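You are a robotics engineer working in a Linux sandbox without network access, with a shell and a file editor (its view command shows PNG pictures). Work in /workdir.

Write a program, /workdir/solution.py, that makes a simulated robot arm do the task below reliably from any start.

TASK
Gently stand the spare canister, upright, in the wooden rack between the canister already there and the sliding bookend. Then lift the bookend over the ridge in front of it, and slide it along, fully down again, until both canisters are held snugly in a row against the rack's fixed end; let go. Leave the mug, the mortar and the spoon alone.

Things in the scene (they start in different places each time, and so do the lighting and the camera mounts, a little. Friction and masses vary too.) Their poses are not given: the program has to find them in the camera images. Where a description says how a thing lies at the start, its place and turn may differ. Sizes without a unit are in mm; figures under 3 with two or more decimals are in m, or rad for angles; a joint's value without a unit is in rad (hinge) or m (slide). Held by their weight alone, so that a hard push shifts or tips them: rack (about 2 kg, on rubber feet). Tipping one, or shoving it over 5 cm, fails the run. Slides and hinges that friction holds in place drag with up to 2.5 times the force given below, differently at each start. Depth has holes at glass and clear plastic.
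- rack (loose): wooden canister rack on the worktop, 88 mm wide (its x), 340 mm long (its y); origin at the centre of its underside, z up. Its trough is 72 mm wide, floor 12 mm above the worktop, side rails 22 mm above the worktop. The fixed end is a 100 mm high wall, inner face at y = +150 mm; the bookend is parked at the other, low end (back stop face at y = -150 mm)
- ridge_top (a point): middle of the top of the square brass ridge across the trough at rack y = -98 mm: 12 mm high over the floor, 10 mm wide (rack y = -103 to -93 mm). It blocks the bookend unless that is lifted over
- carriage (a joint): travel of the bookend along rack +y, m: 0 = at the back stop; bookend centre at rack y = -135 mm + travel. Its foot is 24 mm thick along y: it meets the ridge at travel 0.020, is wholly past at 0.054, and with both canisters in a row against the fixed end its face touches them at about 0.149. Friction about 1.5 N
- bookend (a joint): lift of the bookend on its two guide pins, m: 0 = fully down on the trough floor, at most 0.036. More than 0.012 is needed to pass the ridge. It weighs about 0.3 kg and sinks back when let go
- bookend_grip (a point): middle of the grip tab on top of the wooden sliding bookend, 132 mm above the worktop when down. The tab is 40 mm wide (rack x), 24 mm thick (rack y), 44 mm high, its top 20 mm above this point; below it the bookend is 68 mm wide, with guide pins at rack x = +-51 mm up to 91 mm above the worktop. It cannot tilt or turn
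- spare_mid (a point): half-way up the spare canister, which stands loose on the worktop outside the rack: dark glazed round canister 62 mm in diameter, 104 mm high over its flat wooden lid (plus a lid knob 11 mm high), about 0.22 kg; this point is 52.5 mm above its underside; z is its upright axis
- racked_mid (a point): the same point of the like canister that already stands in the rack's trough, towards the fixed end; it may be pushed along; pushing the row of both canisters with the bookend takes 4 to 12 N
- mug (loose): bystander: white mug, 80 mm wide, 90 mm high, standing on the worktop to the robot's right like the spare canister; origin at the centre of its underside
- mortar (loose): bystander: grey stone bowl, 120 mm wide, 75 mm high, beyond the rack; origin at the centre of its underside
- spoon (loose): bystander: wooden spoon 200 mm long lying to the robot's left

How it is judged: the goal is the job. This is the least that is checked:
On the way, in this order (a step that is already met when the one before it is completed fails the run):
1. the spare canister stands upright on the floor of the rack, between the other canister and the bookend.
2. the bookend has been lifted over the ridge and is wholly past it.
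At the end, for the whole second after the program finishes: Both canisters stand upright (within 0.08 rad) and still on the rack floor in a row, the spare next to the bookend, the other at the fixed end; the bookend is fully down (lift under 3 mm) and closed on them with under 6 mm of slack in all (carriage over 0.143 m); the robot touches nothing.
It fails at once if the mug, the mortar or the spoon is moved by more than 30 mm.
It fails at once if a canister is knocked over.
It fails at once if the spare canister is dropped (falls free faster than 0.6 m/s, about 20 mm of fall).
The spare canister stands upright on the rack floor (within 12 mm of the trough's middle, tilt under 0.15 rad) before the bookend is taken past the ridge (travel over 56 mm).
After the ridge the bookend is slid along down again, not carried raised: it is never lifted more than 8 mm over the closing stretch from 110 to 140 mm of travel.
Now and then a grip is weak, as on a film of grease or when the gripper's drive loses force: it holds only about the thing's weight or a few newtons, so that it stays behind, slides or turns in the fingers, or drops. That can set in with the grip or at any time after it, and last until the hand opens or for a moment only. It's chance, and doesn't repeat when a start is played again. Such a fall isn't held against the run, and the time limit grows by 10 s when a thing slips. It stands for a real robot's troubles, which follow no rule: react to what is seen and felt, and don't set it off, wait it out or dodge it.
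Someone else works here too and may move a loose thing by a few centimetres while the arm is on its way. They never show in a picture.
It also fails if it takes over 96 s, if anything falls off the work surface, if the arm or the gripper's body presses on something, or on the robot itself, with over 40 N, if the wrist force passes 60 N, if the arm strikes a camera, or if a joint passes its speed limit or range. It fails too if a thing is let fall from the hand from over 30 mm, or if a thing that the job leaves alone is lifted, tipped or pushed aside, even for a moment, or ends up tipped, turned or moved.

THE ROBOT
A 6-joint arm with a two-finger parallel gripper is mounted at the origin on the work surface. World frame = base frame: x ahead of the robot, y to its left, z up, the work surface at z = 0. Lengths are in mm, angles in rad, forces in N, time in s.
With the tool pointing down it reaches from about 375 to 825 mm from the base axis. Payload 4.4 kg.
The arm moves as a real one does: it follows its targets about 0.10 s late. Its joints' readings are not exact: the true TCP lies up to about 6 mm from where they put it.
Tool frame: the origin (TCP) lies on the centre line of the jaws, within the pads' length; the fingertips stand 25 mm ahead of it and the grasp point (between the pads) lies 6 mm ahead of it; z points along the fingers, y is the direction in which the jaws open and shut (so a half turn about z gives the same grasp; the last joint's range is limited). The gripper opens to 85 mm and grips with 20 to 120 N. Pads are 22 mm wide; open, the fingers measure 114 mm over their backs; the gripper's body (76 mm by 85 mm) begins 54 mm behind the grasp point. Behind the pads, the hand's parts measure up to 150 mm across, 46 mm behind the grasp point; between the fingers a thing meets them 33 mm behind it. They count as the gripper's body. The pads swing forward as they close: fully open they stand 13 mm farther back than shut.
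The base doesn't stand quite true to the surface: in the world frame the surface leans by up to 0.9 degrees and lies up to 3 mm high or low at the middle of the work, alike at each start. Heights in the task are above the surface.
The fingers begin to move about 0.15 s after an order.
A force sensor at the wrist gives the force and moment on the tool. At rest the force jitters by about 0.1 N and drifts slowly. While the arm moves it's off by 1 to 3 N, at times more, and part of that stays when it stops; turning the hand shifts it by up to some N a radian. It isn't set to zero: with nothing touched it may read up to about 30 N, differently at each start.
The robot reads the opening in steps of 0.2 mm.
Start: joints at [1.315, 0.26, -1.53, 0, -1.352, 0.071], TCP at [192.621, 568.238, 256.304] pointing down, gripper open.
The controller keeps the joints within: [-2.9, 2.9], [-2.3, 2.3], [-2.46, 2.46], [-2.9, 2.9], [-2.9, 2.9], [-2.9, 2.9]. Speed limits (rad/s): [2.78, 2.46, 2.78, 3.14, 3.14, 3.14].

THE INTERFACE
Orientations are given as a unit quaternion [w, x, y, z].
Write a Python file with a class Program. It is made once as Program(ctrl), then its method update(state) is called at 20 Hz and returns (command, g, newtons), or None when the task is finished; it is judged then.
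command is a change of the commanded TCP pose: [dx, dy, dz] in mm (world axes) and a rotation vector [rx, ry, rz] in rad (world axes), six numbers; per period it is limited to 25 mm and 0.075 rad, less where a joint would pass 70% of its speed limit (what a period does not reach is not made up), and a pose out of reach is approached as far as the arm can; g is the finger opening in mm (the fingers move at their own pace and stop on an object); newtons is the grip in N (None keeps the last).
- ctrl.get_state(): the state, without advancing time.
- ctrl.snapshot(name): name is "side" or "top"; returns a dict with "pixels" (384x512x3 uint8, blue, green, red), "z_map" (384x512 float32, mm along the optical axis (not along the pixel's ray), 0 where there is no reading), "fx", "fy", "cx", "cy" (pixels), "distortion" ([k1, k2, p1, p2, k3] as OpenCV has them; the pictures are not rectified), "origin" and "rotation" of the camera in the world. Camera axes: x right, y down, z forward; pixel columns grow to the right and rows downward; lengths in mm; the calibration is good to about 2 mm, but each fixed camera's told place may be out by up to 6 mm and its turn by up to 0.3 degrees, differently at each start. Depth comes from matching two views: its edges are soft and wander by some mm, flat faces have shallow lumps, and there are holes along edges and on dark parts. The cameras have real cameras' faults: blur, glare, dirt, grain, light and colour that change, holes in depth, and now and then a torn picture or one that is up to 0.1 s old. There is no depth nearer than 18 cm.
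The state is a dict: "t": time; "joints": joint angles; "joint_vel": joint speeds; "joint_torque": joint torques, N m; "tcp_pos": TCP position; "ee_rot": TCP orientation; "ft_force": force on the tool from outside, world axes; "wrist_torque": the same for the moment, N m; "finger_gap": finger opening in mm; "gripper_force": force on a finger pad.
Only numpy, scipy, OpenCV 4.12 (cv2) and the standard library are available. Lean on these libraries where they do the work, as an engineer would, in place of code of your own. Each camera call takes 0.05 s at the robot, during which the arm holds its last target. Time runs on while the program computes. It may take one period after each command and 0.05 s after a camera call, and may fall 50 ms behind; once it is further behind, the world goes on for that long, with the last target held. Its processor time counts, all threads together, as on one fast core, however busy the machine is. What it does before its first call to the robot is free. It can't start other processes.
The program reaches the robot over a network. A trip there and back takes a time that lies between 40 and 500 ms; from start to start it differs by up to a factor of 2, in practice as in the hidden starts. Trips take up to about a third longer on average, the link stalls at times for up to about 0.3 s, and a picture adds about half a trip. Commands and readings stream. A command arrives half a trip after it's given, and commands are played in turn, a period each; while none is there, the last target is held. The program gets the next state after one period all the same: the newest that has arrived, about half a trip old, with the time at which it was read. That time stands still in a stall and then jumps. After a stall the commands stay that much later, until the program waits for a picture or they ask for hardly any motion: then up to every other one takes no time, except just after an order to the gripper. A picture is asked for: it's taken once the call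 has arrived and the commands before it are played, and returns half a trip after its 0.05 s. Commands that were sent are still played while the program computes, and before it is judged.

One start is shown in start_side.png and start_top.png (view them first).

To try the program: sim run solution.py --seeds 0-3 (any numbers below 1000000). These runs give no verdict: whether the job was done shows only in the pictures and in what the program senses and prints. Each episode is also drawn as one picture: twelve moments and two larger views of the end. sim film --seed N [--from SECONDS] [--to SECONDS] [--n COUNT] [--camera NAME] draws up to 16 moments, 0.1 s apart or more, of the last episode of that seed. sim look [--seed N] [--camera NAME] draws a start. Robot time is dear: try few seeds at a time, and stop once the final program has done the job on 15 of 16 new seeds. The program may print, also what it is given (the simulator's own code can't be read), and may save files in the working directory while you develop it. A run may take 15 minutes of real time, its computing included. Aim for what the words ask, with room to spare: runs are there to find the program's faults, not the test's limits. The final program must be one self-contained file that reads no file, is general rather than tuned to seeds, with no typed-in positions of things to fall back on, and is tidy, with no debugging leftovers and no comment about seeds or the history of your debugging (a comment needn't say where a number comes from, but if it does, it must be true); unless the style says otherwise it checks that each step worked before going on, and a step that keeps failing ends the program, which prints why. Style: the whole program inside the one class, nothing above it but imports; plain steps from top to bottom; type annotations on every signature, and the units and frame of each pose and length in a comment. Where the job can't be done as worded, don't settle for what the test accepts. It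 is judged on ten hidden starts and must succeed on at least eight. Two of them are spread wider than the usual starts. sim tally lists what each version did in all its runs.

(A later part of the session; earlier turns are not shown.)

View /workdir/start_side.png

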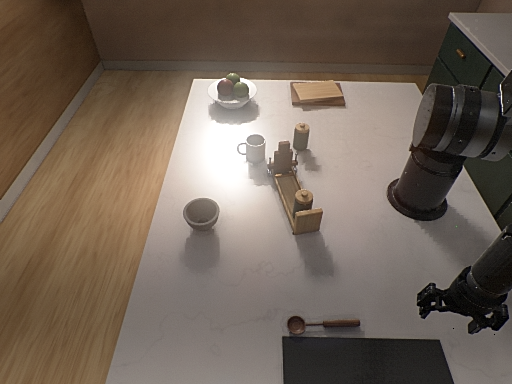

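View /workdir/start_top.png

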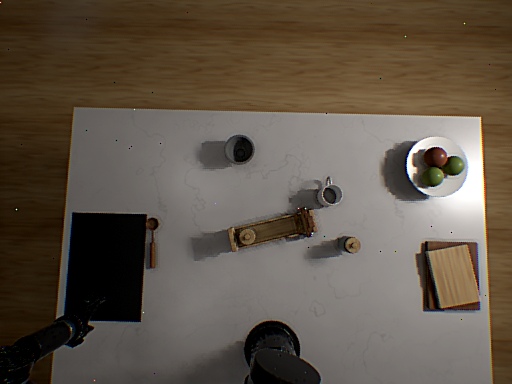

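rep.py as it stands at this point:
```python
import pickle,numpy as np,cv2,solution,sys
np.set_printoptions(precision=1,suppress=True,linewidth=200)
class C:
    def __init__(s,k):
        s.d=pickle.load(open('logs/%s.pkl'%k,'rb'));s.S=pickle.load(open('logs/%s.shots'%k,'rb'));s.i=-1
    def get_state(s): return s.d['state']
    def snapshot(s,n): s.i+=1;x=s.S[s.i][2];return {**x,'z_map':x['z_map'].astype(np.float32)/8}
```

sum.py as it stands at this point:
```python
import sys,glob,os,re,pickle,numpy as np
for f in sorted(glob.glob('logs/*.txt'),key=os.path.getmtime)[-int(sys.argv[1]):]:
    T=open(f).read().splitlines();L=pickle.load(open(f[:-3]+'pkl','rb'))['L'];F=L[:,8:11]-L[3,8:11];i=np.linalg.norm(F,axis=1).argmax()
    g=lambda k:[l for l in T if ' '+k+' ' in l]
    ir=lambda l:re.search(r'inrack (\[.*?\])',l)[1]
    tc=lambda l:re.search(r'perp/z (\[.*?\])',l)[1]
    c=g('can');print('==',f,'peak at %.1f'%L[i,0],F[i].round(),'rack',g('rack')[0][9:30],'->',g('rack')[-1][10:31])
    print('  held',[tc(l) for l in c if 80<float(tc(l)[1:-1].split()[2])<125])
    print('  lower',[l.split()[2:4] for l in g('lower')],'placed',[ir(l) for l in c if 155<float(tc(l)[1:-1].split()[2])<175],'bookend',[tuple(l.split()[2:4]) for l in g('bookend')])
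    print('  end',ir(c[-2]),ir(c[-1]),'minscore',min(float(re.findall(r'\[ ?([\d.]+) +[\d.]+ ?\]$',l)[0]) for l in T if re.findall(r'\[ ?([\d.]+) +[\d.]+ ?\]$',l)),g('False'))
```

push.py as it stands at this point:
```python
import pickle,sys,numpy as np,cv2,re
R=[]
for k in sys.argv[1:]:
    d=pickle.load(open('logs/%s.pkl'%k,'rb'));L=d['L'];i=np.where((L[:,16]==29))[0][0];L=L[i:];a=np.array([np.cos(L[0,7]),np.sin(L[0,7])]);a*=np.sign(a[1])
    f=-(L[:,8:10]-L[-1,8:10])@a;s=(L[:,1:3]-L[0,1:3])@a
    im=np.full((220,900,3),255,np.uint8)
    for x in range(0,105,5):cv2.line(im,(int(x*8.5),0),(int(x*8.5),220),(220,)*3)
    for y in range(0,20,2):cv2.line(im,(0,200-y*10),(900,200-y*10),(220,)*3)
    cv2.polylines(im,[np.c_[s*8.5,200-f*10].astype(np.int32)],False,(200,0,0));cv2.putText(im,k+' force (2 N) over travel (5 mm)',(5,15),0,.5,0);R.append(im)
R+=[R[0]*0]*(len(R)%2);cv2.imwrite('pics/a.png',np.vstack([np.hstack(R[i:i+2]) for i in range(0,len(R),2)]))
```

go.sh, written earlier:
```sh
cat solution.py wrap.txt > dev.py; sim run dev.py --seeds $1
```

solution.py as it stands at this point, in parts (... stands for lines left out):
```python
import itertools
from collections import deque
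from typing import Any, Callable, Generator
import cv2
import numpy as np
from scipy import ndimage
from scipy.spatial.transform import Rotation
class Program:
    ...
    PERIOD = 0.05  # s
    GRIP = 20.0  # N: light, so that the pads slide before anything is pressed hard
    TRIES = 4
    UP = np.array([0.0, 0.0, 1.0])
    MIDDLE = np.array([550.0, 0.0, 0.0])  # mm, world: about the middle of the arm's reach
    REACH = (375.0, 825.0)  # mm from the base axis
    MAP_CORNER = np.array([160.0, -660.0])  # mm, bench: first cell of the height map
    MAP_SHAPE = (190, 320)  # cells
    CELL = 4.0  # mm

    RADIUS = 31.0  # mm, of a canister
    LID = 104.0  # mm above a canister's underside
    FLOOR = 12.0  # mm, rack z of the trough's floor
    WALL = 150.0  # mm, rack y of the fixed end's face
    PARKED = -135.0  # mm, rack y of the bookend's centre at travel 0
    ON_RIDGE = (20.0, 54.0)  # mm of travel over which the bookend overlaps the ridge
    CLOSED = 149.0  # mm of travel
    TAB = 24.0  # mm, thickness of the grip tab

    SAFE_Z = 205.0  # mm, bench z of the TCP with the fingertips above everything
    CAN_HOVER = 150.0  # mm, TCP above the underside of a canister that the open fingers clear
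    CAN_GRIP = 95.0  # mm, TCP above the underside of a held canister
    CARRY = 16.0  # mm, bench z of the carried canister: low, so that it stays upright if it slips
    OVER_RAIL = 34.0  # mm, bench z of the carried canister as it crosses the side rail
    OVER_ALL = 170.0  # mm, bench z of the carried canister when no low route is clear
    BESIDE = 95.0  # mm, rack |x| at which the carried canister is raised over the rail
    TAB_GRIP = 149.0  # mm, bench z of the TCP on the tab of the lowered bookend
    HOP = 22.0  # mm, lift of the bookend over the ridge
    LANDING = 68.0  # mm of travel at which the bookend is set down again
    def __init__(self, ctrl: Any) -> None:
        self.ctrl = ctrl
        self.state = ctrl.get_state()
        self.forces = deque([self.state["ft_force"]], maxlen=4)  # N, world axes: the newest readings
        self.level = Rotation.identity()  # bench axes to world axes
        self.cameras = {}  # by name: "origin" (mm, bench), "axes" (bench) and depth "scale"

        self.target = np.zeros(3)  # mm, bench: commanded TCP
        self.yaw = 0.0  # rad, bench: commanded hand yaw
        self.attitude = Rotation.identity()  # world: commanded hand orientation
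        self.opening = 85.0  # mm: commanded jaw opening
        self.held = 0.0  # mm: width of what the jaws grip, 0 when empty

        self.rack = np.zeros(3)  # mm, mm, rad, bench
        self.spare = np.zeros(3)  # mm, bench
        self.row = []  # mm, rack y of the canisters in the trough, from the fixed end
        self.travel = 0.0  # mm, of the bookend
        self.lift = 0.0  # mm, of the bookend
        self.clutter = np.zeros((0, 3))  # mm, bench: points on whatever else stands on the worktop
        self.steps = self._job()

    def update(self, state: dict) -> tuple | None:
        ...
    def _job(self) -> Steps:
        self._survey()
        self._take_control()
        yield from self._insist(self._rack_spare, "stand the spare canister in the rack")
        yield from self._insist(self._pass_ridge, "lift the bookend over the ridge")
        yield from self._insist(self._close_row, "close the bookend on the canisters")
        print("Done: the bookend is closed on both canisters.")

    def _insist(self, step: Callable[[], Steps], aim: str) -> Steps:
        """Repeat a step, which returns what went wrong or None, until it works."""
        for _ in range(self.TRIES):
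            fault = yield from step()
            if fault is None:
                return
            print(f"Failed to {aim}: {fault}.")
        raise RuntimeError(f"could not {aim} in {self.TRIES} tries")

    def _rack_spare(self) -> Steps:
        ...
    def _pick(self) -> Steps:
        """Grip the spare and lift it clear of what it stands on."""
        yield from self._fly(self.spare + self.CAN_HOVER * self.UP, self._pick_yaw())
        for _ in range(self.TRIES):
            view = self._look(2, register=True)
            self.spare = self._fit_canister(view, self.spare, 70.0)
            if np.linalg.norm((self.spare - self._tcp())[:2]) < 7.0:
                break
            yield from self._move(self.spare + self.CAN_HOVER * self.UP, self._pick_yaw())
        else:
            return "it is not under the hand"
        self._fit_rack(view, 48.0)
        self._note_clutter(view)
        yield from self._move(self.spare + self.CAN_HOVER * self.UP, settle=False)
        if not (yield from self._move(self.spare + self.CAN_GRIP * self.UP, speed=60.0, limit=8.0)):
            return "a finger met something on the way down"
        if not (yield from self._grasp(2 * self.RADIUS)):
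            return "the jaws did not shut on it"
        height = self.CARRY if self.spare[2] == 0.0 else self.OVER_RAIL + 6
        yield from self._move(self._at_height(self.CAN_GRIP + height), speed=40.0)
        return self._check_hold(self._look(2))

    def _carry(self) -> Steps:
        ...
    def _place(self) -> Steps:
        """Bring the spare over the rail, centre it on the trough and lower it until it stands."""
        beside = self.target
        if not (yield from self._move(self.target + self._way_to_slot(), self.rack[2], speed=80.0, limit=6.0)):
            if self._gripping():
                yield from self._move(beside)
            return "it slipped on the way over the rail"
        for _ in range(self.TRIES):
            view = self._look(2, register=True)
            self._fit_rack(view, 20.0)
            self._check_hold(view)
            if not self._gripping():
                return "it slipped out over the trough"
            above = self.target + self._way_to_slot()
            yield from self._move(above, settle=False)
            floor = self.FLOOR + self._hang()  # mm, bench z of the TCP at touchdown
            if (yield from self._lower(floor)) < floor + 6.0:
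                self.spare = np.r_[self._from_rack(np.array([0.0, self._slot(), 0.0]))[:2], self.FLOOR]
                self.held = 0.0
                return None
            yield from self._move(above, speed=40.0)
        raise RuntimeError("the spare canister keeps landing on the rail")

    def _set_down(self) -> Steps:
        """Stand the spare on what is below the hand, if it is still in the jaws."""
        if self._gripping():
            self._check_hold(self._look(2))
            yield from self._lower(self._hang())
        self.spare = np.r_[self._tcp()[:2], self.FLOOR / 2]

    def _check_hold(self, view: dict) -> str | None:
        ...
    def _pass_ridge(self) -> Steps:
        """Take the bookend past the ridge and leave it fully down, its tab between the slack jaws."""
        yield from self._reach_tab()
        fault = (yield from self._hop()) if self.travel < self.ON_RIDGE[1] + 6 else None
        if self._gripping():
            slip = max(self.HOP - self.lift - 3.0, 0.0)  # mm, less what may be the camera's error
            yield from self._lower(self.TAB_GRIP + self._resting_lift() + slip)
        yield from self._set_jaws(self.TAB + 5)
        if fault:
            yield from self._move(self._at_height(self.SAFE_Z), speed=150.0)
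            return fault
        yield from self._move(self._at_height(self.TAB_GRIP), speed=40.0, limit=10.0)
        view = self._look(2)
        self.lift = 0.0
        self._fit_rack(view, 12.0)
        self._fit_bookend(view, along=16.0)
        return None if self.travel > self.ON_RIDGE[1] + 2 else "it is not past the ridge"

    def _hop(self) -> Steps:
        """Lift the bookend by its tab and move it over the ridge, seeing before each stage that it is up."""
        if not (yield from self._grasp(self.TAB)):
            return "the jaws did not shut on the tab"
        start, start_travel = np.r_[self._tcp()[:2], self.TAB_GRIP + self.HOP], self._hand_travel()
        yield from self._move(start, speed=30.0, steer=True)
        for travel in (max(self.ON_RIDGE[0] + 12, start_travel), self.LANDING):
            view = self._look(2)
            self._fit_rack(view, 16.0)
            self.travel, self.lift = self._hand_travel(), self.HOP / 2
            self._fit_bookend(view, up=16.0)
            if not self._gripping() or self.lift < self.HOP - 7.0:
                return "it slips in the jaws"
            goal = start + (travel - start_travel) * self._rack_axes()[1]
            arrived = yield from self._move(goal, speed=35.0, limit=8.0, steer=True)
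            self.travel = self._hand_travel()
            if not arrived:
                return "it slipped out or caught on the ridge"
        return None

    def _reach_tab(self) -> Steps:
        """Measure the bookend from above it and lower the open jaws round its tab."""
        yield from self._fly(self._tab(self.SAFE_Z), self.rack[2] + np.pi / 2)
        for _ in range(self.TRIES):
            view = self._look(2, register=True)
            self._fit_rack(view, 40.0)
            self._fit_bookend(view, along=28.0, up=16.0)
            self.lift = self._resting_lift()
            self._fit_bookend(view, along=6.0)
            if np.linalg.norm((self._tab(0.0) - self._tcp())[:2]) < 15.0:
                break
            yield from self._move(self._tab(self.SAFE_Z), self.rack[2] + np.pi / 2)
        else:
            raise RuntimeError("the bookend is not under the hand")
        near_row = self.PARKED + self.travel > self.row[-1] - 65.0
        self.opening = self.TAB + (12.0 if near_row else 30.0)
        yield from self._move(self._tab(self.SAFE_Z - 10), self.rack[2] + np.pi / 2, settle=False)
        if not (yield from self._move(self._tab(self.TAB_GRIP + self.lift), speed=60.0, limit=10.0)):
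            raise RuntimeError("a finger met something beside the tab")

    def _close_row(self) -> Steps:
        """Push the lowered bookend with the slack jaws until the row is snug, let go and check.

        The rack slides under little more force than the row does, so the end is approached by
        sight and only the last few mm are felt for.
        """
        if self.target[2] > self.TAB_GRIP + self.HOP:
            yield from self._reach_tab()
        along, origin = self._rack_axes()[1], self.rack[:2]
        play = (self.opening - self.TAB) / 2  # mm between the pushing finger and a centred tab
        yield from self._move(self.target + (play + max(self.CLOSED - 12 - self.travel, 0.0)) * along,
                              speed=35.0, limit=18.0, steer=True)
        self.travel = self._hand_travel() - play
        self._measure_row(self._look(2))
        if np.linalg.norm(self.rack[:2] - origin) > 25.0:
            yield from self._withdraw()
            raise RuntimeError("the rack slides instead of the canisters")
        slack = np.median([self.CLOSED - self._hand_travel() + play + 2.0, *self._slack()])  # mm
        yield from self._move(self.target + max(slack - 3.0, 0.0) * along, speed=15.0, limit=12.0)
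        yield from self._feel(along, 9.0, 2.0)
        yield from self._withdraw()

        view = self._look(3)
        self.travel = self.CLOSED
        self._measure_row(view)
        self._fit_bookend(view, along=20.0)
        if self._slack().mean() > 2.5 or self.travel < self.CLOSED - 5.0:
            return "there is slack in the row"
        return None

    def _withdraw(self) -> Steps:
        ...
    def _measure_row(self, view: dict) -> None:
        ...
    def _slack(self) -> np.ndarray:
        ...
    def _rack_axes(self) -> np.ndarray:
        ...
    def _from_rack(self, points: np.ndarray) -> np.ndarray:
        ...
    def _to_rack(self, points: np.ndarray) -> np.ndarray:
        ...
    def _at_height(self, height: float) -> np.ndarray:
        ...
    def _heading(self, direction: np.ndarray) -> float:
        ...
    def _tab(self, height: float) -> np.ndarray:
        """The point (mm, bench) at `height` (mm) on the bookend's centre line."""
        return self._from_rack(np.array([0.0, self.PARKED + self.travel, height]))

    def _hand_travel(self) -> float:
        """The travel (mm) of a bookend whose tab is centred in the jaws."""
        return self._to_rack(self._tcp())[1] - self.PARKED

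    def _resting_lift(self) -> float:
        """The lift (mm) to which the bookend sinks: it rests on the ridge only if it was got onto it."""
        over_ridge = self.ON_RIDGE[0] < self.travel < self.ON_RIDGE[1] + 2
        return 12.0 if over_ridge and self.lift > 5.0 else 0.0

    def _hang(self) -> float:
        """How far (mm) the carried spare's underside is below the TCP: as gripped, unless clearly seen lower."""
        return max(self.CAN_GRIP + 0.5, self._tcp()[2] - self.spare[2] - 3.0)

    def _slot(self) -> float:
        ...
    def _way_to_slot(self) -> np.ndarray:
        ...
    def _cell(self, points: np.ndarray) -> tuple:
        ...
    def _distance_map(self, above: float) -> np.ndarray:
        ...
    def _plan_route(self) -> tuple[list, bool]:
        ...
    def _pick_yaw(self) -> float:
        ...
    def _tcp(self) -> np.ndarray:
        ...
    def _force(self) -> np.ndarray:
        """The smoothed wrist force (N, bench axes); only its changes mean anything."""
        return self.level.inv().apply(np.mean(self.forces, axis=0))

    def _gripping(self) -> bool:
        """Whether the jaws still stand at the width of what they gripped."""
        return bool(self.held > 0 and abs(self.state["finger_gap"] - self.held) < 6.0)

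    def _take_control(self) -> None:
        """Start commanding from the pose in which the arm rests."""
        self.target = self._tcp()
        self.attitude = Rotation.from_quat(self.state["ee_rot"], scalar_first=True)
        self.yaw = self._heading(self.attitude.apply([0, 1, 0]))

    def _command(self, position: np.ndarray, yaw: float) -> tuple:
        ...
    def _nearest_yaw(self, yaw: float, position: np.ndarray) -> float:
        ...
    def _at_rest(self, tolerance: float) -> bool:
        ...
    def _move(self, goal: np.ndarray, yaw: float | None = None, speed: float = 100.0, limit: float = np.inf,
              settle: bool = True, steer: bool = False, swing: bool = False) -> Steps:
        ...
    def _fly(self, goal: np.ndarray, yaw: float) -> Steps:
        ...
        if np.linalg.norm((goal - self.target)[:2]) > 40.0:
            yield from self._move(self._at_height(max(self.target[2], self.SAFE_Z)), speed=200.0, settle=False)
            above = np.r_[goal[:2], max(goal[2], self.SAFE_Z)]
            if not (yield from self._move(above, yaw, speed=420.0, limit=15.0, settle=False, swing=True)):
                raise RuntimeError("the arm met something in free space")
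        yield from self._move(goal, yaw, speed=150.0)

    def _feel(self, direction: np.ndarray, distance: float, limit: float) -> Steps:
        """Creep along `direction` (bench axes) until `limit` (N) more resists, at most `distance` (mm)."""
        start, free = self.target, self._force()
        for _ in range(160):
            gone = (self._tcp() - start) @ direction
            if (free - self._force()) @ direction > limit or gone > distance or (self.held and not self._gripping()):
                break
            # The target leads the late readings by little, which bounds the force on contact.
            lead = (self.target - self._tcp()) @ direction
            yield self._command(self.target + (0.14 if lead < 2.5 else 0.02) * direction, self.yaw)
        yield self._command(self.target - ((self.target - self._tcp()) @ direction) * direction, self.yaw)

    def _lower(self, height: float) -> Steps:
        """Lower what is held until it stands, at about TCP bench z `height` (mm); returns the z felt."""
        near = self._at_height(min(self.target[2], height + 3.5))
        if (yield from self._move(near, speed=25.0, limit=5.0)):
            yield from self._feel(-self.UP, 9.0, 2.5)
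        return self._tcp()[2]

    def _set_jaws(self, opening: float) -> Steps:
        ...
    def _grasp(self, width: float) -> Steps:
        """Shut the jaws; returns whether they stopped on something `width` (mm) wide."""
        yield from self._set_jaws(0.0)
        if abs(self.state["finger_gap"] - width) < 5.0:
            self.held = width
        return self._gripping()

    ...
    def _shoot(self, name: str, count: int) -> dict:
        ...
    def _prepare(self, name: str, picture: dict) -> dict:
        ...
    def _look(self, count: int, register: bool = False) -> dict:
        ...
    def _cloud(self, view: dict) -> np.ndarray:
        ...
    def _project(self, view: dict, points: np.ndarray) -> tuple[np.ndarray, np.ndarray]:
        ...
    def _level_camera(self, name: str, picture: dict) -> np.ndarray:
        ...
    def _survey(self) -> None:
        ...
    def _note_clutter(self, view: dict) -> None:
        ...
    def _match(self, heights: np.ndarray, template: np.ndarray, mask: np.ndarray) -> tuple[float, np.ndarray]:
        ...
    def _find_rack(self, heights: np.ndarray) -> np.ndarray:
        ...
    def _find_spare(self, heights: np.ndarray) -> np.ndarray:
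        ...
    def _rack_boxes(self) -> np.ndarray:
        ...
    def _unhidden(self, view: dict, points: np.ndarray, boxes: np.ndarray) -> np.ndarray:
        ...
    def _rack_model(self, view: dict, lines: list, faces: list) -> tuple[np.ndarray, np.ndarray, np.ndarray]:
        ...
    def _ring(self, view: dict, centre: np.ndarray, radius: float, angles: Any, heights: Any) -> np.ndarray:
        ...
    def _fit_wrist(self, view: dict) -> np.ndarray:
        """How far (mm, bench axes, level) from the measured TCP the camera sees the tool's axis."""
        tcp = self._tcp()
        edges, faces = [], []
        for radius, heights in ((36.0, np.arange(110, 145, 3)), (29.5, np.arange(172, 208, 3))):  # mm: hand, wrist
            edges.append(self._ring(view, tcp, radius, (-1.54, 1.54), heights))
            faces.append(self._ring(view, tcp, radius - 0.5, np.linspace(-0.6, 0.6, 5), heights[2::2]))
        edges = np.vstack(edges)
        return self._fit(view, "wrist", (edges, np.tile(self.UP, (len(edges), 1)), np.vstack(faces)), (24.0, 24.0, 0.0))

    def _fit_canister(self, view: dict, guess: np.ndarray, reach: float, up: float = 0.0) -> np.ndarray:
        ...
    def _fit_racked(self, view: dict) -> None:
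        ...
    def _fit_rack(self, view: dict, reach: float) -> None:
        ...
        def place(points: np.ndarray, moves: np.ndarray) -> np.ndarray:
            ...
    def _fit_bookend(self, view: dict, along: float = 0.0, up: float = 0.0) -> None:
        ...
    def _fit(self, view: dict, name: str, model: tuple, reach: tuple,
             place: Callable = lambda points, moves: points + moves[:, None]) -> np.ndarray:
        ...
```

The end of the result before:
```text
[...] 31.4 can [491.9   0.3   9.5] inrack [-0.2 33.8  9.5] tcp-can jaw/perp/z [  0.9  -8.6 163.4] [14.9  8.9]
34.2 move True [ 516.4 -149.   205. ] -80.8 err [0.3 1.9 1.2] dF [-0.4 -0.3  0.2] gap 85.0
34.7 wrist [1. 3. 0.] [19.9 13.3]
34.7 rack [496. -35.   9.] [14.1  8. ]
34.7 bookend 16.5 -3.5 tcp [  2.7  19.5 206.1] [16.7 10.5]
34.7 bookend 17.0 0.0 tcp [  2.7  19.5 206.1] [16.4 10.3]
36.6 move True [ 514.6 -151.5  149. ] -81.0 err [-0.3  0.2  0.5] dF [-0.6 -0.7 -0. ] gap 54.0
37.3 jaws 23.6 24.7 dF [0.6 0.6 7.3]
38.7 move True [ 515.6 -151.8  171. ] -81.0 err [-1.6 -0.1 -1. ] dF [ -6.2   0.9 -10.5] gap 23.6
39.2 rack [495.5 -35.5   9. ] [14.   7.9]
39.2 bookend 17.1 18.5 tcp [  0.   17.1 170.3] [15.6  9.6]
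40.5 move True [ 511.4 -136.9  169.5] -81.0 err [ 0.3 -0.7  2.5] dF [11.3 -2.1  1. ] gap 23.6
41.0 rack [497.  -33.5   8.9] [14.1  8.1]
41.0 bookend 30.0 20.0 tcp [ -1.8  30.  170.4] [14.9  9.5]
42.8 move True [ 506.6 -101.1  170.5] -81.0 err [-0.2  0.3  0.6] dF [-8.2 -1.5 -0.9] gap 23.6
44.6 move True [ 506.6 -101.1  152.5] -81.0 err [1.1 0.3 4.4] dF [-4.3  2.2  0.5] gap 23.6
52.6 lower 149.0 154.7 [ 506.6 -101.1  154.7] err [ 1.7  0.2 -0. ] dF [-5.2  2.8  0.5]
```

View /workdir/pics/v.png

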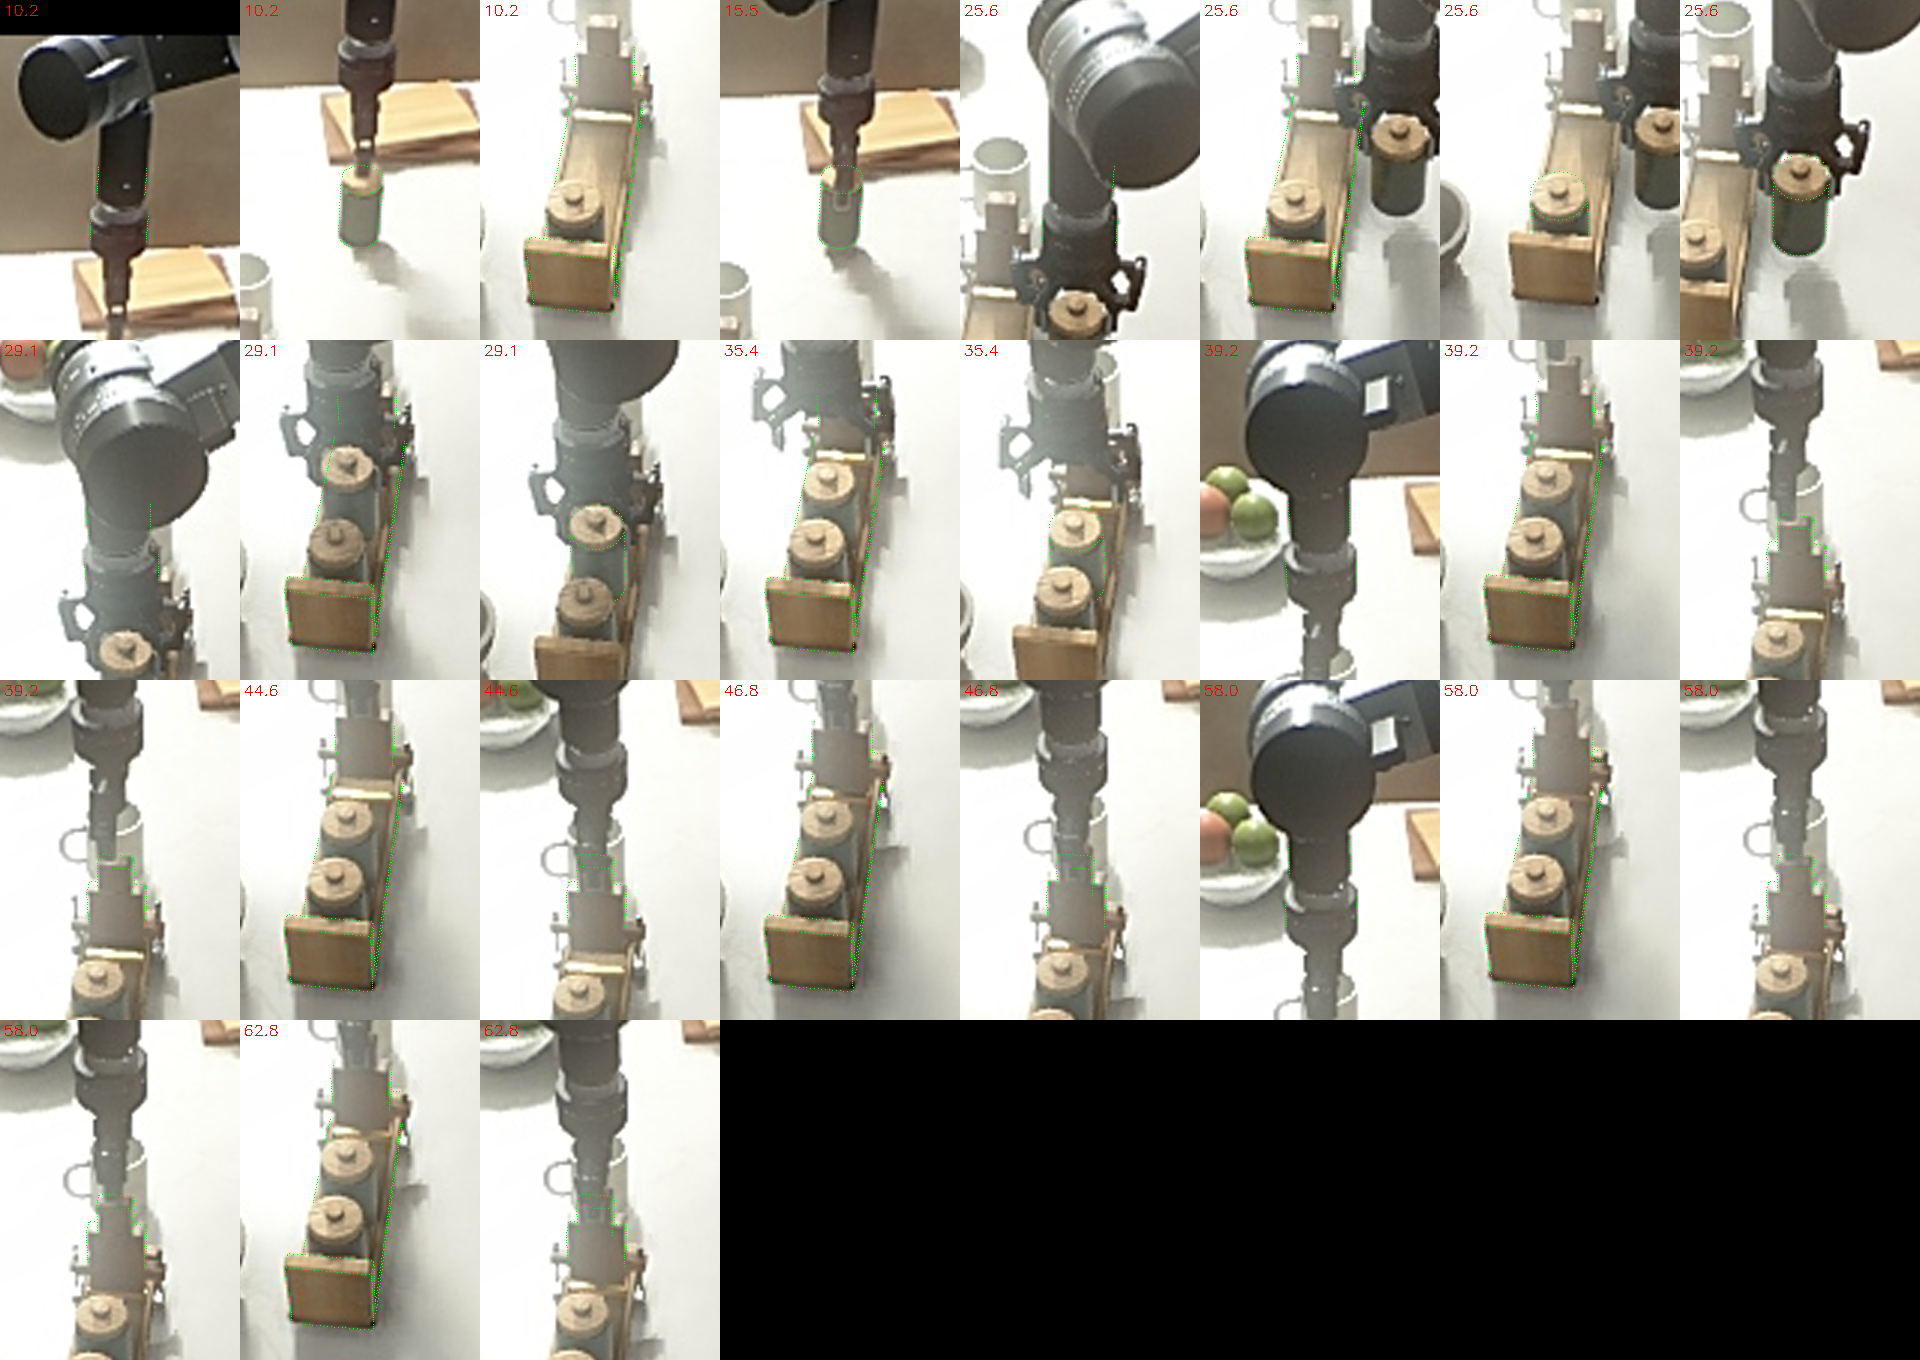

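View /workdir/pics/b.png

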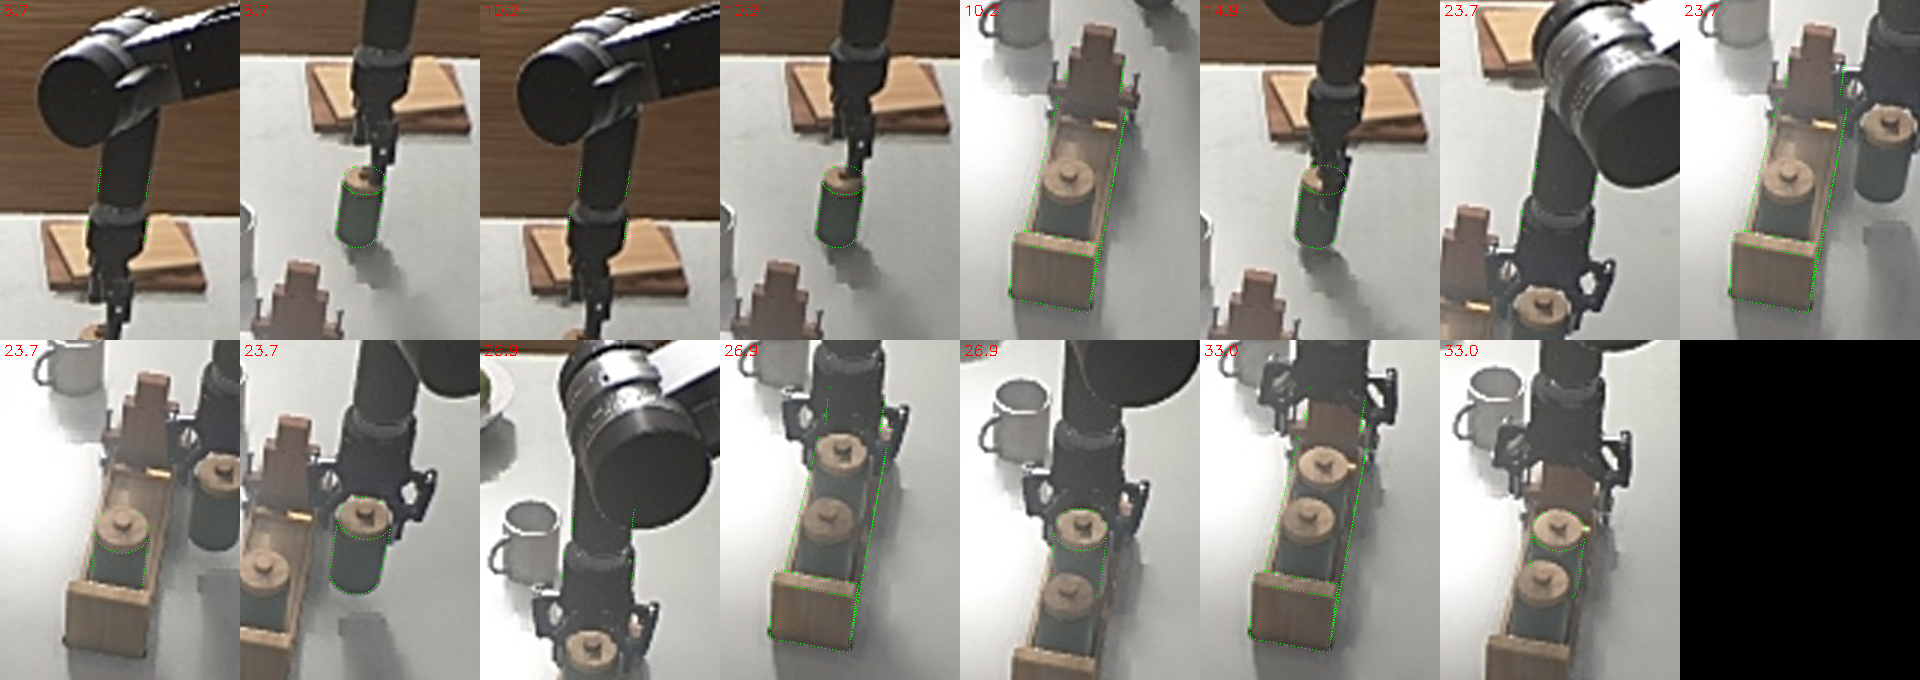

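```bash
cd /workdir; cat > w.py <<'E'
from rep import *
import glob,re
res=[]
for f in glob.glob('logs/*.shots'):
    c=C(f[5:-6]);p=solution.Program(c);p._survey();L=c.d['L'];ts=np.array([s[1] for s in c.S])
    t=L[(L[:,16]==0),0][0];i=np.searchsorted(ts,t);z0=L[np.searchsorted(L[:,0],t),3]
    row=[]
    for j in (i,i+2):
      c.i=j-1;v=p._look(2);r=L[np.searchsorted(L[:,0],ts[j+1]-.05)];tcp=r[1:4];p._tcp=lambda:tcp
      can=p._fit_canister(v,np.r_[tcp[:2],tcp[2]-z0],28)-tcp;a=np.array([np.cos(r[7]),np.sin(r[7]),0]);a*=np.sign(a[1 if j==i else 0])
      w=p._fit_wrist(v)
      zs=np.arange(125,190,.5);base=tcp+w+a*((can-w)@a)
      pr=np.array([cv2.remap(v['colour'].mean(2),p._project(v,p._ring(v,base,30,np.linspace(-.9,.9,15),z))[0][None],None,cv2.INTER_CUBIC).mean() for z in zs]);g=np.gradient(pr)
      row+=[(can-w)@a,zs[g.argmax()],zs[g.argmin()],a[1]*10]
    print(f,np.array(row));res.append(row)
print(np.mean(res,0),np.std(res,0))
E
python3 w.py
```

```text
logs/48514.shots [ -2.2 146.  163.5   8.9  -2.4 154.5 165.   -2.4]
logs/49391.shots [  2.6 150.  168.    5.8  -0.7 153.5 167.5  -1.3]
logs/49553.shots [ -1.  147.  163.5  10.   -0.5 138.5 170.5  -2.3]
logs/52110.shots [  3.5 151.  173.5   7.   -0.6 152.5 167.5  -0.8]
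logs/49446.shots [  2.  146.  162.    4.4   0.2 140.5 165.    1.6]
logs/48069.shots [  3.  150.  172.   10.   -1.8 152.5 174.   -1.4]
logs/50857.shots [ -1.3 149.5 168.    9.6   0.5 152.  175.    0.4]
logs/51596.shots [  3.3 151.  174.    9.7  -1.5 152.5 175.5   1.7]
logs/49112.shots [ -0.4 148.5 166.5   9.3  -1.4 126.  168.   -2.7]
logs/52096.shots [  2.4 150.  167.    9.9  -2.4 153.  167.   -2.1]
logs/50135.shots [  2.4 142.5 160.5   9.5  -0.7 143.5 172.5  -2.7]
[  1.3 148.3 167.1   8.6  -1.  147.2 169.8  -1.1] [2.  2.5 4.4 1.8 0.9 8.6 3.7 1.6]
```

```bash
cd /workdir; python3 - <<'E'
from rep import *
import glob
for f in glob.glob('logs/*.shots'):
    L=pickle.load(open(f[:-5]+'pkl','rb'))['L'];sh=L[:,16]==0;st=np.where(sh[1:]&~sh[:-1])[0];out=[]
    for i in st:
        j=i+1+np.argmin(sh[i+1:]);ref=L[i-3:i+1,10].mean();k=[k for k in range(i,j) if L[k+1,0]-L[k,0]>.45]
        out.append(np.array([ref-L[q-3:q+1,10].mean() for q in k]))
    print(f,*out)
E
```

```text
logs/48514.shots [2.4 2.3 2.7] [3.3 2.6]
logs/49391.shots [1.7 1.7 2. ] [2.7 3.4]
logs/49553.shots [2.4 2.2 2.5] [3.4 2.9]
logs/52110.shots [2.  2.1 1.7] [3.4 3.5]
logs/49446.shots [2.4 2.5 2.3] [3.3 2.4]
logs/48069.shots [2.1 1.9 2. ] [3.7 3.3] [3.7] [3.2 3.1]
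logs/50857.shots [1.9 2.2 2. ] [3.2 3.3]
logs/51596.shots [1.5 1.8 2.1] [3.7 3.1]
logs/49112.shots [1.8 2.4 2.1] [3.2 3.3]
logs/52096.shots [2.2 2.2 2.1] [3.2 3.3]
logs/50135.shots [2.8 3.2 3. ] [3.3] [3.] [2.9]
```

```bash
cd /workdir; python3 - <<'E'
exec(open('ed.py').read())
rep("radius - 0.5, np","radius - 1.5, np")
rep("play + 2.0, *self","play + 2.5, *self")
rep('''        self.held = 0.0  # mm: width of what the jaws grip, 0 when empty
''','''        self.held = 0.0  # mm: width of what the jaws grip, 0 when empty
        self.tare = 0.0  # N: upward wrist force just before the jaws shut
''')
rep('''        return self._check_hold(self._look(2))

''','''        return None if self._weight() > 1.3 else self._check_hold(self._look(2))

''')
rep('''        yield from self._set_jaws(0.0)
''','''        self.tare = self._force()[2]
        yield from self._set_jaws(0.0)
''')
rep('''    def _take_control''','''    def _weight(self) -> float:
        """The weight (N) that hangs in the jaws."""
        return self.tare - self._force()[2] if self._gripping() else 0.0

    def _take_control''')
between('''        if self._gripping():
            slip =''','''        yield from self._set_jaws(self.TAB + 5)''','''        if self._weight() > 1.5:
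            yield from self._lower(self.TAB_GRIP + self._resting_lift())
''')
between("    def _hop(","    def _reach_tab",'''    def _hop(self) -> Steps:
        """Lift the bookend and move it over the ridge, in two stages so that a catch cannot shove the rack far."""
        if not (yield from self._grasp(self.TAB)):
            return "the jaws did not shut on the tab"
        start, start_travel = np.r_[self._tcp()[:2], self.TAB_GRIP + self.HOP], self._hand_travel()
        yield from self._move(start, speed=30.0, steer=True)
        self.lift = self.HOP
        for travel in (max(self.ON_RIDGE[0] + 13, start_travel), self.LANDING):
            if self._weight() < 1.5:
                self.lift = self.HOP / 2
                self._fit_bookend(self._look(2), up=16.0)
                if not self._gripping() or self.lift < self.HOP - 6.0:
                    return "it slips in the jaws"
            goal = start + (travel - start_travel) * self._rack_axes()[1]
            arrived = yield from self._move(goal, speed=35.0, limit=8.0, steer=True)
            self._fit_rack(self._look(1), 20.0)
            self.travel = self._hand_travel()
            if not arrived or self.travel < travel - 8.0:
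                return "it slipped out or caught on the ridge"
        return None

''')
rep('''            self._fit_bookend(view, along=28.0, up=16.0)
            self.lift = self._resting_lift()
            self._fit_bookend(view, along=6.0)
''','''            self.lift = self._resting_lift()
            self._fit_bookend(view, along=40.0)
            self.lift = self._resting_lift()
            self._fit_bookend(view, along=16.0)
''')
between("    def _resting_lift","    def _hang",'''    def _resting_lift(self) -> float:
        """The lift (mm) to which the bookend sinks at its travel: onto the ridge, if it surely overlaps that."""
        return self.RIDGE if self.ON_RIDGE[0] + 5 < self.travel < self.ON_RIDGE[1] else 0.0

''')
rep("    CLOSED = 149.0","    RIDGE = 12.0  # mm above the floor\n    CLOSED = 149.0")
between("    def _feel(","    def _lower(",'''    def _feel(self, direction: np.ndarray, distance: float, limit: float) -> Steps:
        """Creep along `direction` (bench axes), at most `distance` (mm); returns whether `limit` (N) resisted."""
        start, free = self.target, self._force()
        step = 0.14  # mm a period: slow, because the readings come late and contact is stiff
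        for _ in range(int((distance + 6.0) / step)):
            yield self._command(self.target + step * direction, self.yaw)
            touched = bool((free - self._force()) @ direction > limit)
            if touched or (self._tcp() - start) @ direction > distance or (self.held and not self._gripping()):
                break
        yield self._command(self.target - ((self.target - self._tcp()) @ direction) * direction, self.yaw)
        return touched

''')
rep("        yield from self._feel(along, 9.0, 2.0)","        stopped = yield from self._feel(along, 9.0, 2.0)")
rep("self._slack().mean() > 2.5 or self.travel < self.CLOSED - 5.0","self._slack().mean() > (4.0 if stopped else 2.5) or self.travel < self.CLOSED - 5.0")
rep('''self._close_row, "close the bookend on the canisters")''','''self._close_row, "close the bookend on the canisters", tries=2)''')
rep("aim: str) -> Steps","aim: str, tries: int = TRIES) -> Steps")
rep('''        for _ in range(self.TRIES):
            fault = yield from step()''','''        for _ in range(tries):
            fault = yield from step()''')
rep("in {self.TRIES} tries","in {tries} tries")
save()
E
sed -i 's/80<float/80<float/' sum.py; sh go.sh 7 | grep -v drawn;  sh go.sh 12-16 | grep -v drawn; python3 sum.py 6; python3 push.py $(ls -tr logs/*.txt | tail -6 | sed 's/logs.//;s/.txt//')
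```

View /workdir/pics/a.png

```text
seed 7: ran (64.56 s, 3.26 s of it while the program computed)
  peaks (forces smoothed over 0.04 s; joint_speed as a share of its limit): {'wrist_N': 22.74, 'joint_speed': 0.49}
  printed:
    Done: the bookend is closed on both canisters.
    log 48069
1 run
seed 12: ran (56.09 s, 3.14 s of it while the program computed)
  peaks (forces smoothed over 0.04 s; joint_speed as a share of its limit): {'wrist_N': 17.15, 'joint_speed': 0.48}
  printed:
    Done: the bookend is closed on both canisters.
    log 50357
seed 13: ran (63.68 s, 3.1 s of it while the program computed)
  peaks (forces smoothed over 0.04 s; joint_speed as a share of its limit): {'wrist_N': 19.98, 'joint_speed': 0.49}; upsets: ['spare was moved 32 mm at 5.9 s']
  printed:
    Done: the bookend is closed on both canisters.
    log 51840
seed 14: ran (57.35 s, 3.22 s of it while the program computed)
  peaks (forces smoothed over 0.04 s; joint_speed as a share of its limit): {'wrist_N': 16.13, 'joint_speed': 0.48}
  printed:
    Done: the bookend is closed on both canisters.
    log 51518
seed 15: ran (64.8 s, 2.99 s of it while the program computed)
  peaks (forces smoothed over 0.04 s; joint_speed as a share of its limit): {'wrist_N': 18.6, 'joint_speed': 0.48}
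  printed:
    Done: the bookend is closed on both canisters.
    log 49152
seed 16: ran (60.5 s, 3.23 s of it while the program computed)
  peaks (forces smoothed over 0.04 s; joint_speed as a share of its limit): {'wrist_N': 19.09, 'joint_speed': 0.47}; upsets: ['spare was moved 20 mm at 6.0 s']
  printed:
    Done: the bookend is closed on both canisters.
    log 49498
5 run
== logs/48069.txt peak at 32.2 [-6.  3. 22.] rack [596.5  54.5  -8.7] [ -> [596.5  50.5  -8.9] [
  held ['[100.8  81.2 117.3]', '[-1.3  1.8 92. ]', '[ 0.3 -2.  94. ]']
  lower [['107.5', '107.6'], ['149.0', '149.1']] placed ['[-0.1 29.4  9.5]'] bookend [('9.0', '0.0'), ('9.5', '0.0'), ('9.5', '0.0'), ('68.1', '0.0'), ('149.5', '0.0')]
  end [  0.2 118.   12. ] [-1.7 51.7 12. ] minscore 11.2 []
== logs/50357.txt peak at 12.0 [-6.  7. 27.] rack [628.5  43.  -10.8] [ -> [625.5  34.5 -10.8] [
  held ['[ 94.1  83.4 118. ]', '[-0.8  1.4 93. ]', '[-1.6  2.8 94. ]']
  lower [['107.5', '107.9'], ['149.0', '149.2']] placed ['[-2.7  4.7 15. ]'] bookend [('16.0', '0.0'), ('15.5', '0.0'), ('15.5', '0.0'), ('65.5', '0.0'), ('148.0', '0.0')]
  end [ -2.1 119.1  12. ] [-2.4 53.5 12. ] minscore 13.7 []
== logs/51518.txt peak at 12.6 [-2.  4. 24.] rack [671.   43.5  12.3] [ -> [667.5  41.   12.3] [
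  held ['[ 95.9  80.2 117.1]', '[-1.2 -0.8 94. ]', '[ 0.2 -3.6 93.5]']
  lower [['107.5', '108.1'], ['149.0', '149.1']] placed ['[-1.7 17.8 13.5]'] bookend [('2.5', '0.0'), ('2.0', '0.0'), ('2.0', '0.0'), ('66.4', '0.0'), ('150.0', '0.0')]
  end [  2.3 118.   12. ] [-0.9 55.2 12. ] minscore 13.9 []
== logs/51840.txt peak at 30.5 [-3. -1. 20.] rack [603.5 108.5  -7.5] [ -> [608.5 105.5  -7.7] [
  held ['[ 94.8  81.9 117.6]', '[-0.2 -2.  93.5]', '[-0.9 -1.1 96.5]']
  lower [['107.5', '108.4'], ['149.0', '149.3']] placed ['[-2.3 29.6 15. ]'] bookend [('18.0', '0.0'), ('19.0', '0.0'), ('19.0', '0.0'), ('66.7', '0.0'), ('149.5', '0.0')]
  end [ -2.4 118.2  12. ] [-1.9 56.2 12. ] minscore 12.5 []
== logs/49152.txt peak at 13.8 [ 3.  3. 20.] rack [517.   43.5 -15.4] [ -> [520.   36.  -15.6] [
  held ['[ 98.6  77.6 118. ]', '[-1.8 -1.  93. ]', '[-0.3 -0.6 93. ]']
  lower [['107.5', '106.9'], ['149.0', '149.2']] placed ['[-1.9 -0.7 14. ]'] bookend [('15.0', '0.0'), ('15.0', '0.0'), ('15.0', '0.0'), ('65.4', '0.0'), ('150.5', '0.0')]
  end [  2.  117.5  12. ] [-2.7 57.3 12. ] minscore 13.6 []
== logs/49498.txt peak at 29.9 [-4.  0. 19.] rack [647.  191.5  -4.8] [ -> [642.  192.5  -4.4] [
  held ['[ 97.9  81.3 117. ]', '[-0.5 -0.5 92.5]', '[-1.3 -2.1 96.5]']
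  lower [['107.5', '108.4'], ['149.0', '149.9']] placed ['[-2.9 -7.4 13.5]'] bookend [('6.0', '0.0'), ('6.0', '0.0'), ('6.0', '0.0'), ('62.4', '0.0'), ('147.5', '0.0')]
  end [  0.1 117.5  12. ] [-2.4 55.8 12. ] minscore 12.4 []
```

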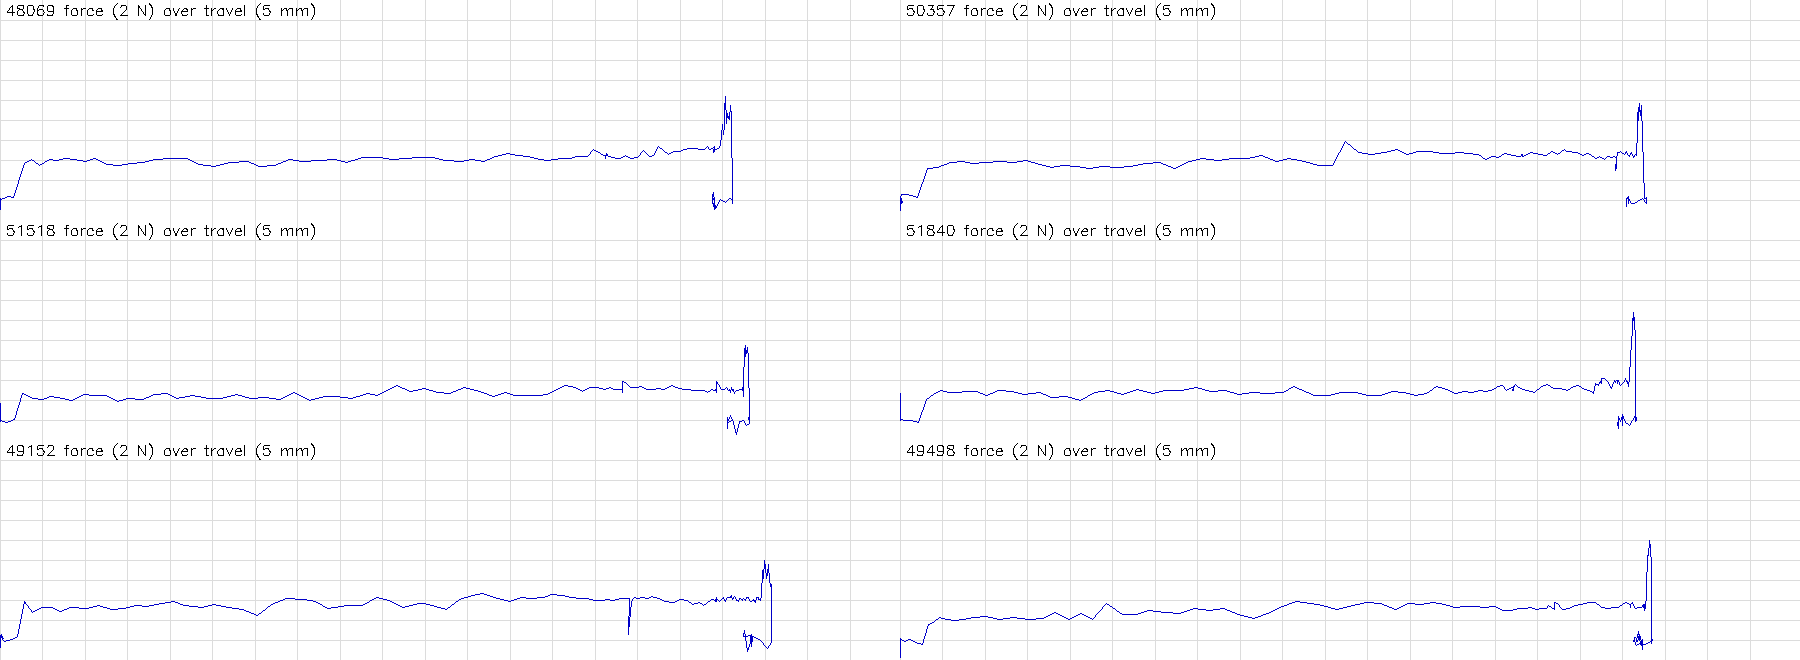

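```bash
cd /workdir; sed -i 's/(4.0 if stopped/(4.5 if stopped/' solution.py; cat > slip.txt <<'E'

_Q = Program
class Program(_Q):
    on = None; done = False
    def update(s, st):
        if s.on is not None and not s.done: st = {**st, 'gripper_force': 20.0}
        r = super().update(st)
        if r is None: return r
        p = s._to_rack(s.target); can = s.held > 50; tab = 0 < s.held < 50
        if s.on is None and (COND): s.on = st['t']; s.w = s.held; s.say('SLIP')
        if s.on is not None and not s.done:
            if r[1] > 0 or st['t'] > s.on + DUR: s.done = True
            else: r = (r[0], s.w + 0.5, r[2])
        return r
E
cat > slip.sh <<'E'
cat solution.py wrap.txt > dev.py; sed "s/COND/$2/;s/DUR/$3/" slip.txt >> dev.py; sim run dev.py --seeds $1 | grep -v "drawn\|1 run"
E
sh slip.sh 12 "can and s.target[2]>110 and p[1]>-200" 99; cp logs/50357.txt A.txt
sh slip.sh 14 "can and s.target[2]>128 and abs(p[0])<80" 0.6; cp logs/51518.txt B.txt
sh slip.sh 16 "tab and p[1]>-122" 99; cp logs/49498.txt C.txt
for f in A B C; do echo == $f; grep -A26 SLIP $f.txt | cut -c1-130; done
```

```text
seed 12: stopped at 17.92 s: the force at the wrist passed 60 N (17.92 s, 1.73 s of it while the program computed)
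  peaks (forces smoothed over 0.04 s; joint_speed as a share of its limit): {'wrist_N': 60.59, 'joint_speed': 0.42}
seed 14: ran (76.75 s, 4.28 s of it while the program computed)
  peaks (forces smoothed over 0.04 s; joint_speed as a share of its limit): {'wrist_N': 16.62, 'joint_speed': 0.41}
  printed:
    Failed to stand the spare canister in the rack: it slipped on the way over the rail.
    Failed to stand the spare canister in the rack: it is not under the hand.
    Done: the bookend is closed on both canisters.
    log 51518
seed 16: ran (71.02 s, 3.73 s of it while the program computed)
  peaks (forces smoothed over 0.04 s; joint_speed as a share of its limit): {'wrist_N': 21.78, 'joint_speed': 0.46}; upsets: ['spare was moved 20 mm at 6.0 s']
  printed:
    Failed to lift the bookend over the ridge: it slipped out or caught on the ridge.
    Done: the bookend is closed on both canisters.
    log 49498
== A
== B
21.8 SLIP
22.9 move False [658.3  57.6 129. ] -167.5 err [-16.4  -3.9   0.3] dF [ 0.4 -0.3  1. ] gap 51.8
22.9 jaws 45.7 0.0 dF [-0.1  0.   0. ]
24.1 move True [658.3  57.6 166. ] -167.5 err [2.2 0.3 3.2] dF [-0.2  0.1  0.4] gap 85.0
24.8 rack [667.   39.5  12.3] [15.4  9.3]
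24.8 can [648.9 118.7  -8. ] inrack [-0.8 81.2 -8. ] tcp-can jaw/perp/z [  4.   61.4 174.2] [9.8 9.2]
27.1 move True [648.9 118.7 150. ] -169.1 err [-1.9  0.  -3.4] dF [-0.3  0.4 -0.5] gap 85.0
27.8 wrist [-0.5  2.   0. ] [15.3 10.4]
27.8 can [620.9 171.2   0. ] inrack [-17.  140.6   0. ] tcp-can jaw/perp/z [-16.7  56.3 149.9] [10.5  6.4]
31.6 move True [620.9 171.2 150. ] -0.6 err [ 1.5 -1.1  1.4] dF [-0.1  0.2  0.6] gap 85.0
32.4 wrist [0. 0. 0.] [16.6 11. ]
32.4 can [642.9 175.2   0. ] inrack [  5.3 139.8   0. ] tcp-can jaw/perp/z [-21.9  -3.7 150.5] [12.8  8.1]
33.3 move True [642.9 175.2 150. ] 17.0 err [-1.8  2.5 -1. ] dF [ 0.3 -0.1 -0.7] gap 85.0
34.1 wrist [-1.  0.  0.] [14.1  9.5]
34.1 can [645.4 121.2   0. ] inrack [-4.7 86.7  0. ] tcp-can jaw/perp/z [ 13.7  52.9 151.2] [12.6 11. ]
35.4 move True [645.4 121.2 150. ] -4.4 err [0.3 0.  0.1] dF [ 0.1  0.1 -0.1] gap 85.0
36.1 wrist [1. 0. 0.] [16.1 10.9]
36.1 can [621.4 173.2   0. ] inrack [-16.1 142.4   0. ] tcp-can jaw/perp/z [ 28.1 -50.5 150.4] [10.7  6.4]
37.4 move True [621.4 173.2 150. ] 1.6 err [0.  0.4 0.7] dF [-0.  -0.2  0.3] gap 85.0
37.4 jaws 85.0 0.0 dF [-0.  0.  0.]
38.1 move True [621.4 173.2 160. ] 1.6 err [-0.3  0.4  0.8] dF [0.2 0.  0.3] gap 85.0
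38.9 rack [667.   37.5  12.3] [14.3  9.4]
38.9 can [642.4 177.2   7. ] inrack [  5.8 141.7   7. ] tcp-can jaw/perp/z [-20.6  -2.7 155.2] [13.9  9.1]
39.8 move True [642.4 177.2 157. ] 15.2 err [ 1.4  0.5 -2.4] dF [ 0.4 -0.1 -0.5] gap 85.0
40.5 wrist [-0.5  0.5  0. ] [14.   9.3]
40.5 can [644.9 175.2   7. ] inrack [  7.4 139.8   7. ] tcp-can jaw/perp/z [ -1.3   2.7 151.5] [13.1  8.7]
40.5 rack [667.5  37.   12.3] [13.9  9. ]
== C
40.6 SLIP
42.1 move True [635.   82.4 172.7] -94.8 err [0.  3.  0.5] dF [ 0.2 12.5 -8.9] gap 24.5
42.1 move False [635.   82.4 172.7] -94.8 err [0.  3.  0.5] dF [3.9 3.1 2.5] gap 24.5
42.5 rack [642.5 200.   -4.6] [16.2  9.9]
43.1 jaws 29.0 0.0 dF [-0.5 -0.5  1. ]
44.3 move True [635.   82.4 205. ] -94.8 err [2.2 0.6 3.6] dF [ 0.8 -1.3 -0.1] gap 29.0
44.6 move True [633.   82.9 205. ] -94.6 err [ 1.8 -0.3  0. ] dF [-0.1  0.3  0.4] gap 29.0
45.4 wrist [ 0.5 -1.   0. ] [21.5 15.6]
45.4 rack [642.5 201.   -4.8] [16.7 10.1]
45.4 bookend 14.0 0.0 tcp [ -0.5  16.  205.1] [18.7 12.6]
45.4 bookend 14.0 0.0 tcp [ -0.5  16.  205.1] [18.7 12.6]
47.4 move True [632.4  80.5 149. ] -94.8 err [-0.3  0.4  0.6] dF [-0.  -0.2 -0.4] gap 54.0
48.2 jaws 23.6 26.1 dF [-0.4 -1.3  6.1]
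49.6 move True [633.3  80.6 171. ] -94.8 err [-1.3 -0.2 -0.8] dF [-5.2  0.  -9.4] gap 23.6
51.1 move True [633.6  99.4 168.5] -94.8 err [ 0.1 -1.6  3.1] dF [ 9.9 -0.8  1. ] gap 23.6
51.5 rack [642.5 201.5  -4.6] [16.7 10.3]
53.4 move True [636.4 134.3 170.4] -94.8 err [ 2.1  0.4 -0.2] dF [-10.5   1.1  -0.7] gap 23.6
53.8 rack [643.5 202.5  -4.6] [16.1  9.5]
55.5 move True [636.4 134.3 152.5] -94.8 err [2.2 0.9 1.7] dF [10.2  2.7  0.6] gap 23.6
57.6 lower 149.0 149.2 [636.4 134.3 149.3] err [ 1.2  0.8 -0. ] dF [11.8  0.4  5.1]
58.0 jaws 28.8 0.0 dF [-3.3  0.2  6. ]
58.3 move True [636.4 134.3 149. ] -94.8 err [ 0.8  1.2 -0.2] dF [-2.3  0.5 -7.7] gap 29.0
59.1 rack [643.  202.   -4.8] [16.3  9.8]
59.1 bookend 64.0 0.0 tcp [ -1.3  67.8 148.8] [12.6  9.2]
62.6 move True [642.7 209.5 148.4] -94.8 err [ 0.1 -0.1  0.5] dF [ 2.1 -3.4  1.8] gap 29.0
63.4 rack [643.5 201.5  -4.4] [15.9  9.6]
63.4 can [650.5 309.5  12. ] inrack [ -1.4 108.3  12. ] tcp-can jaw/perp/z [100.1   0.7 137. ] [14.2  8.3]
```

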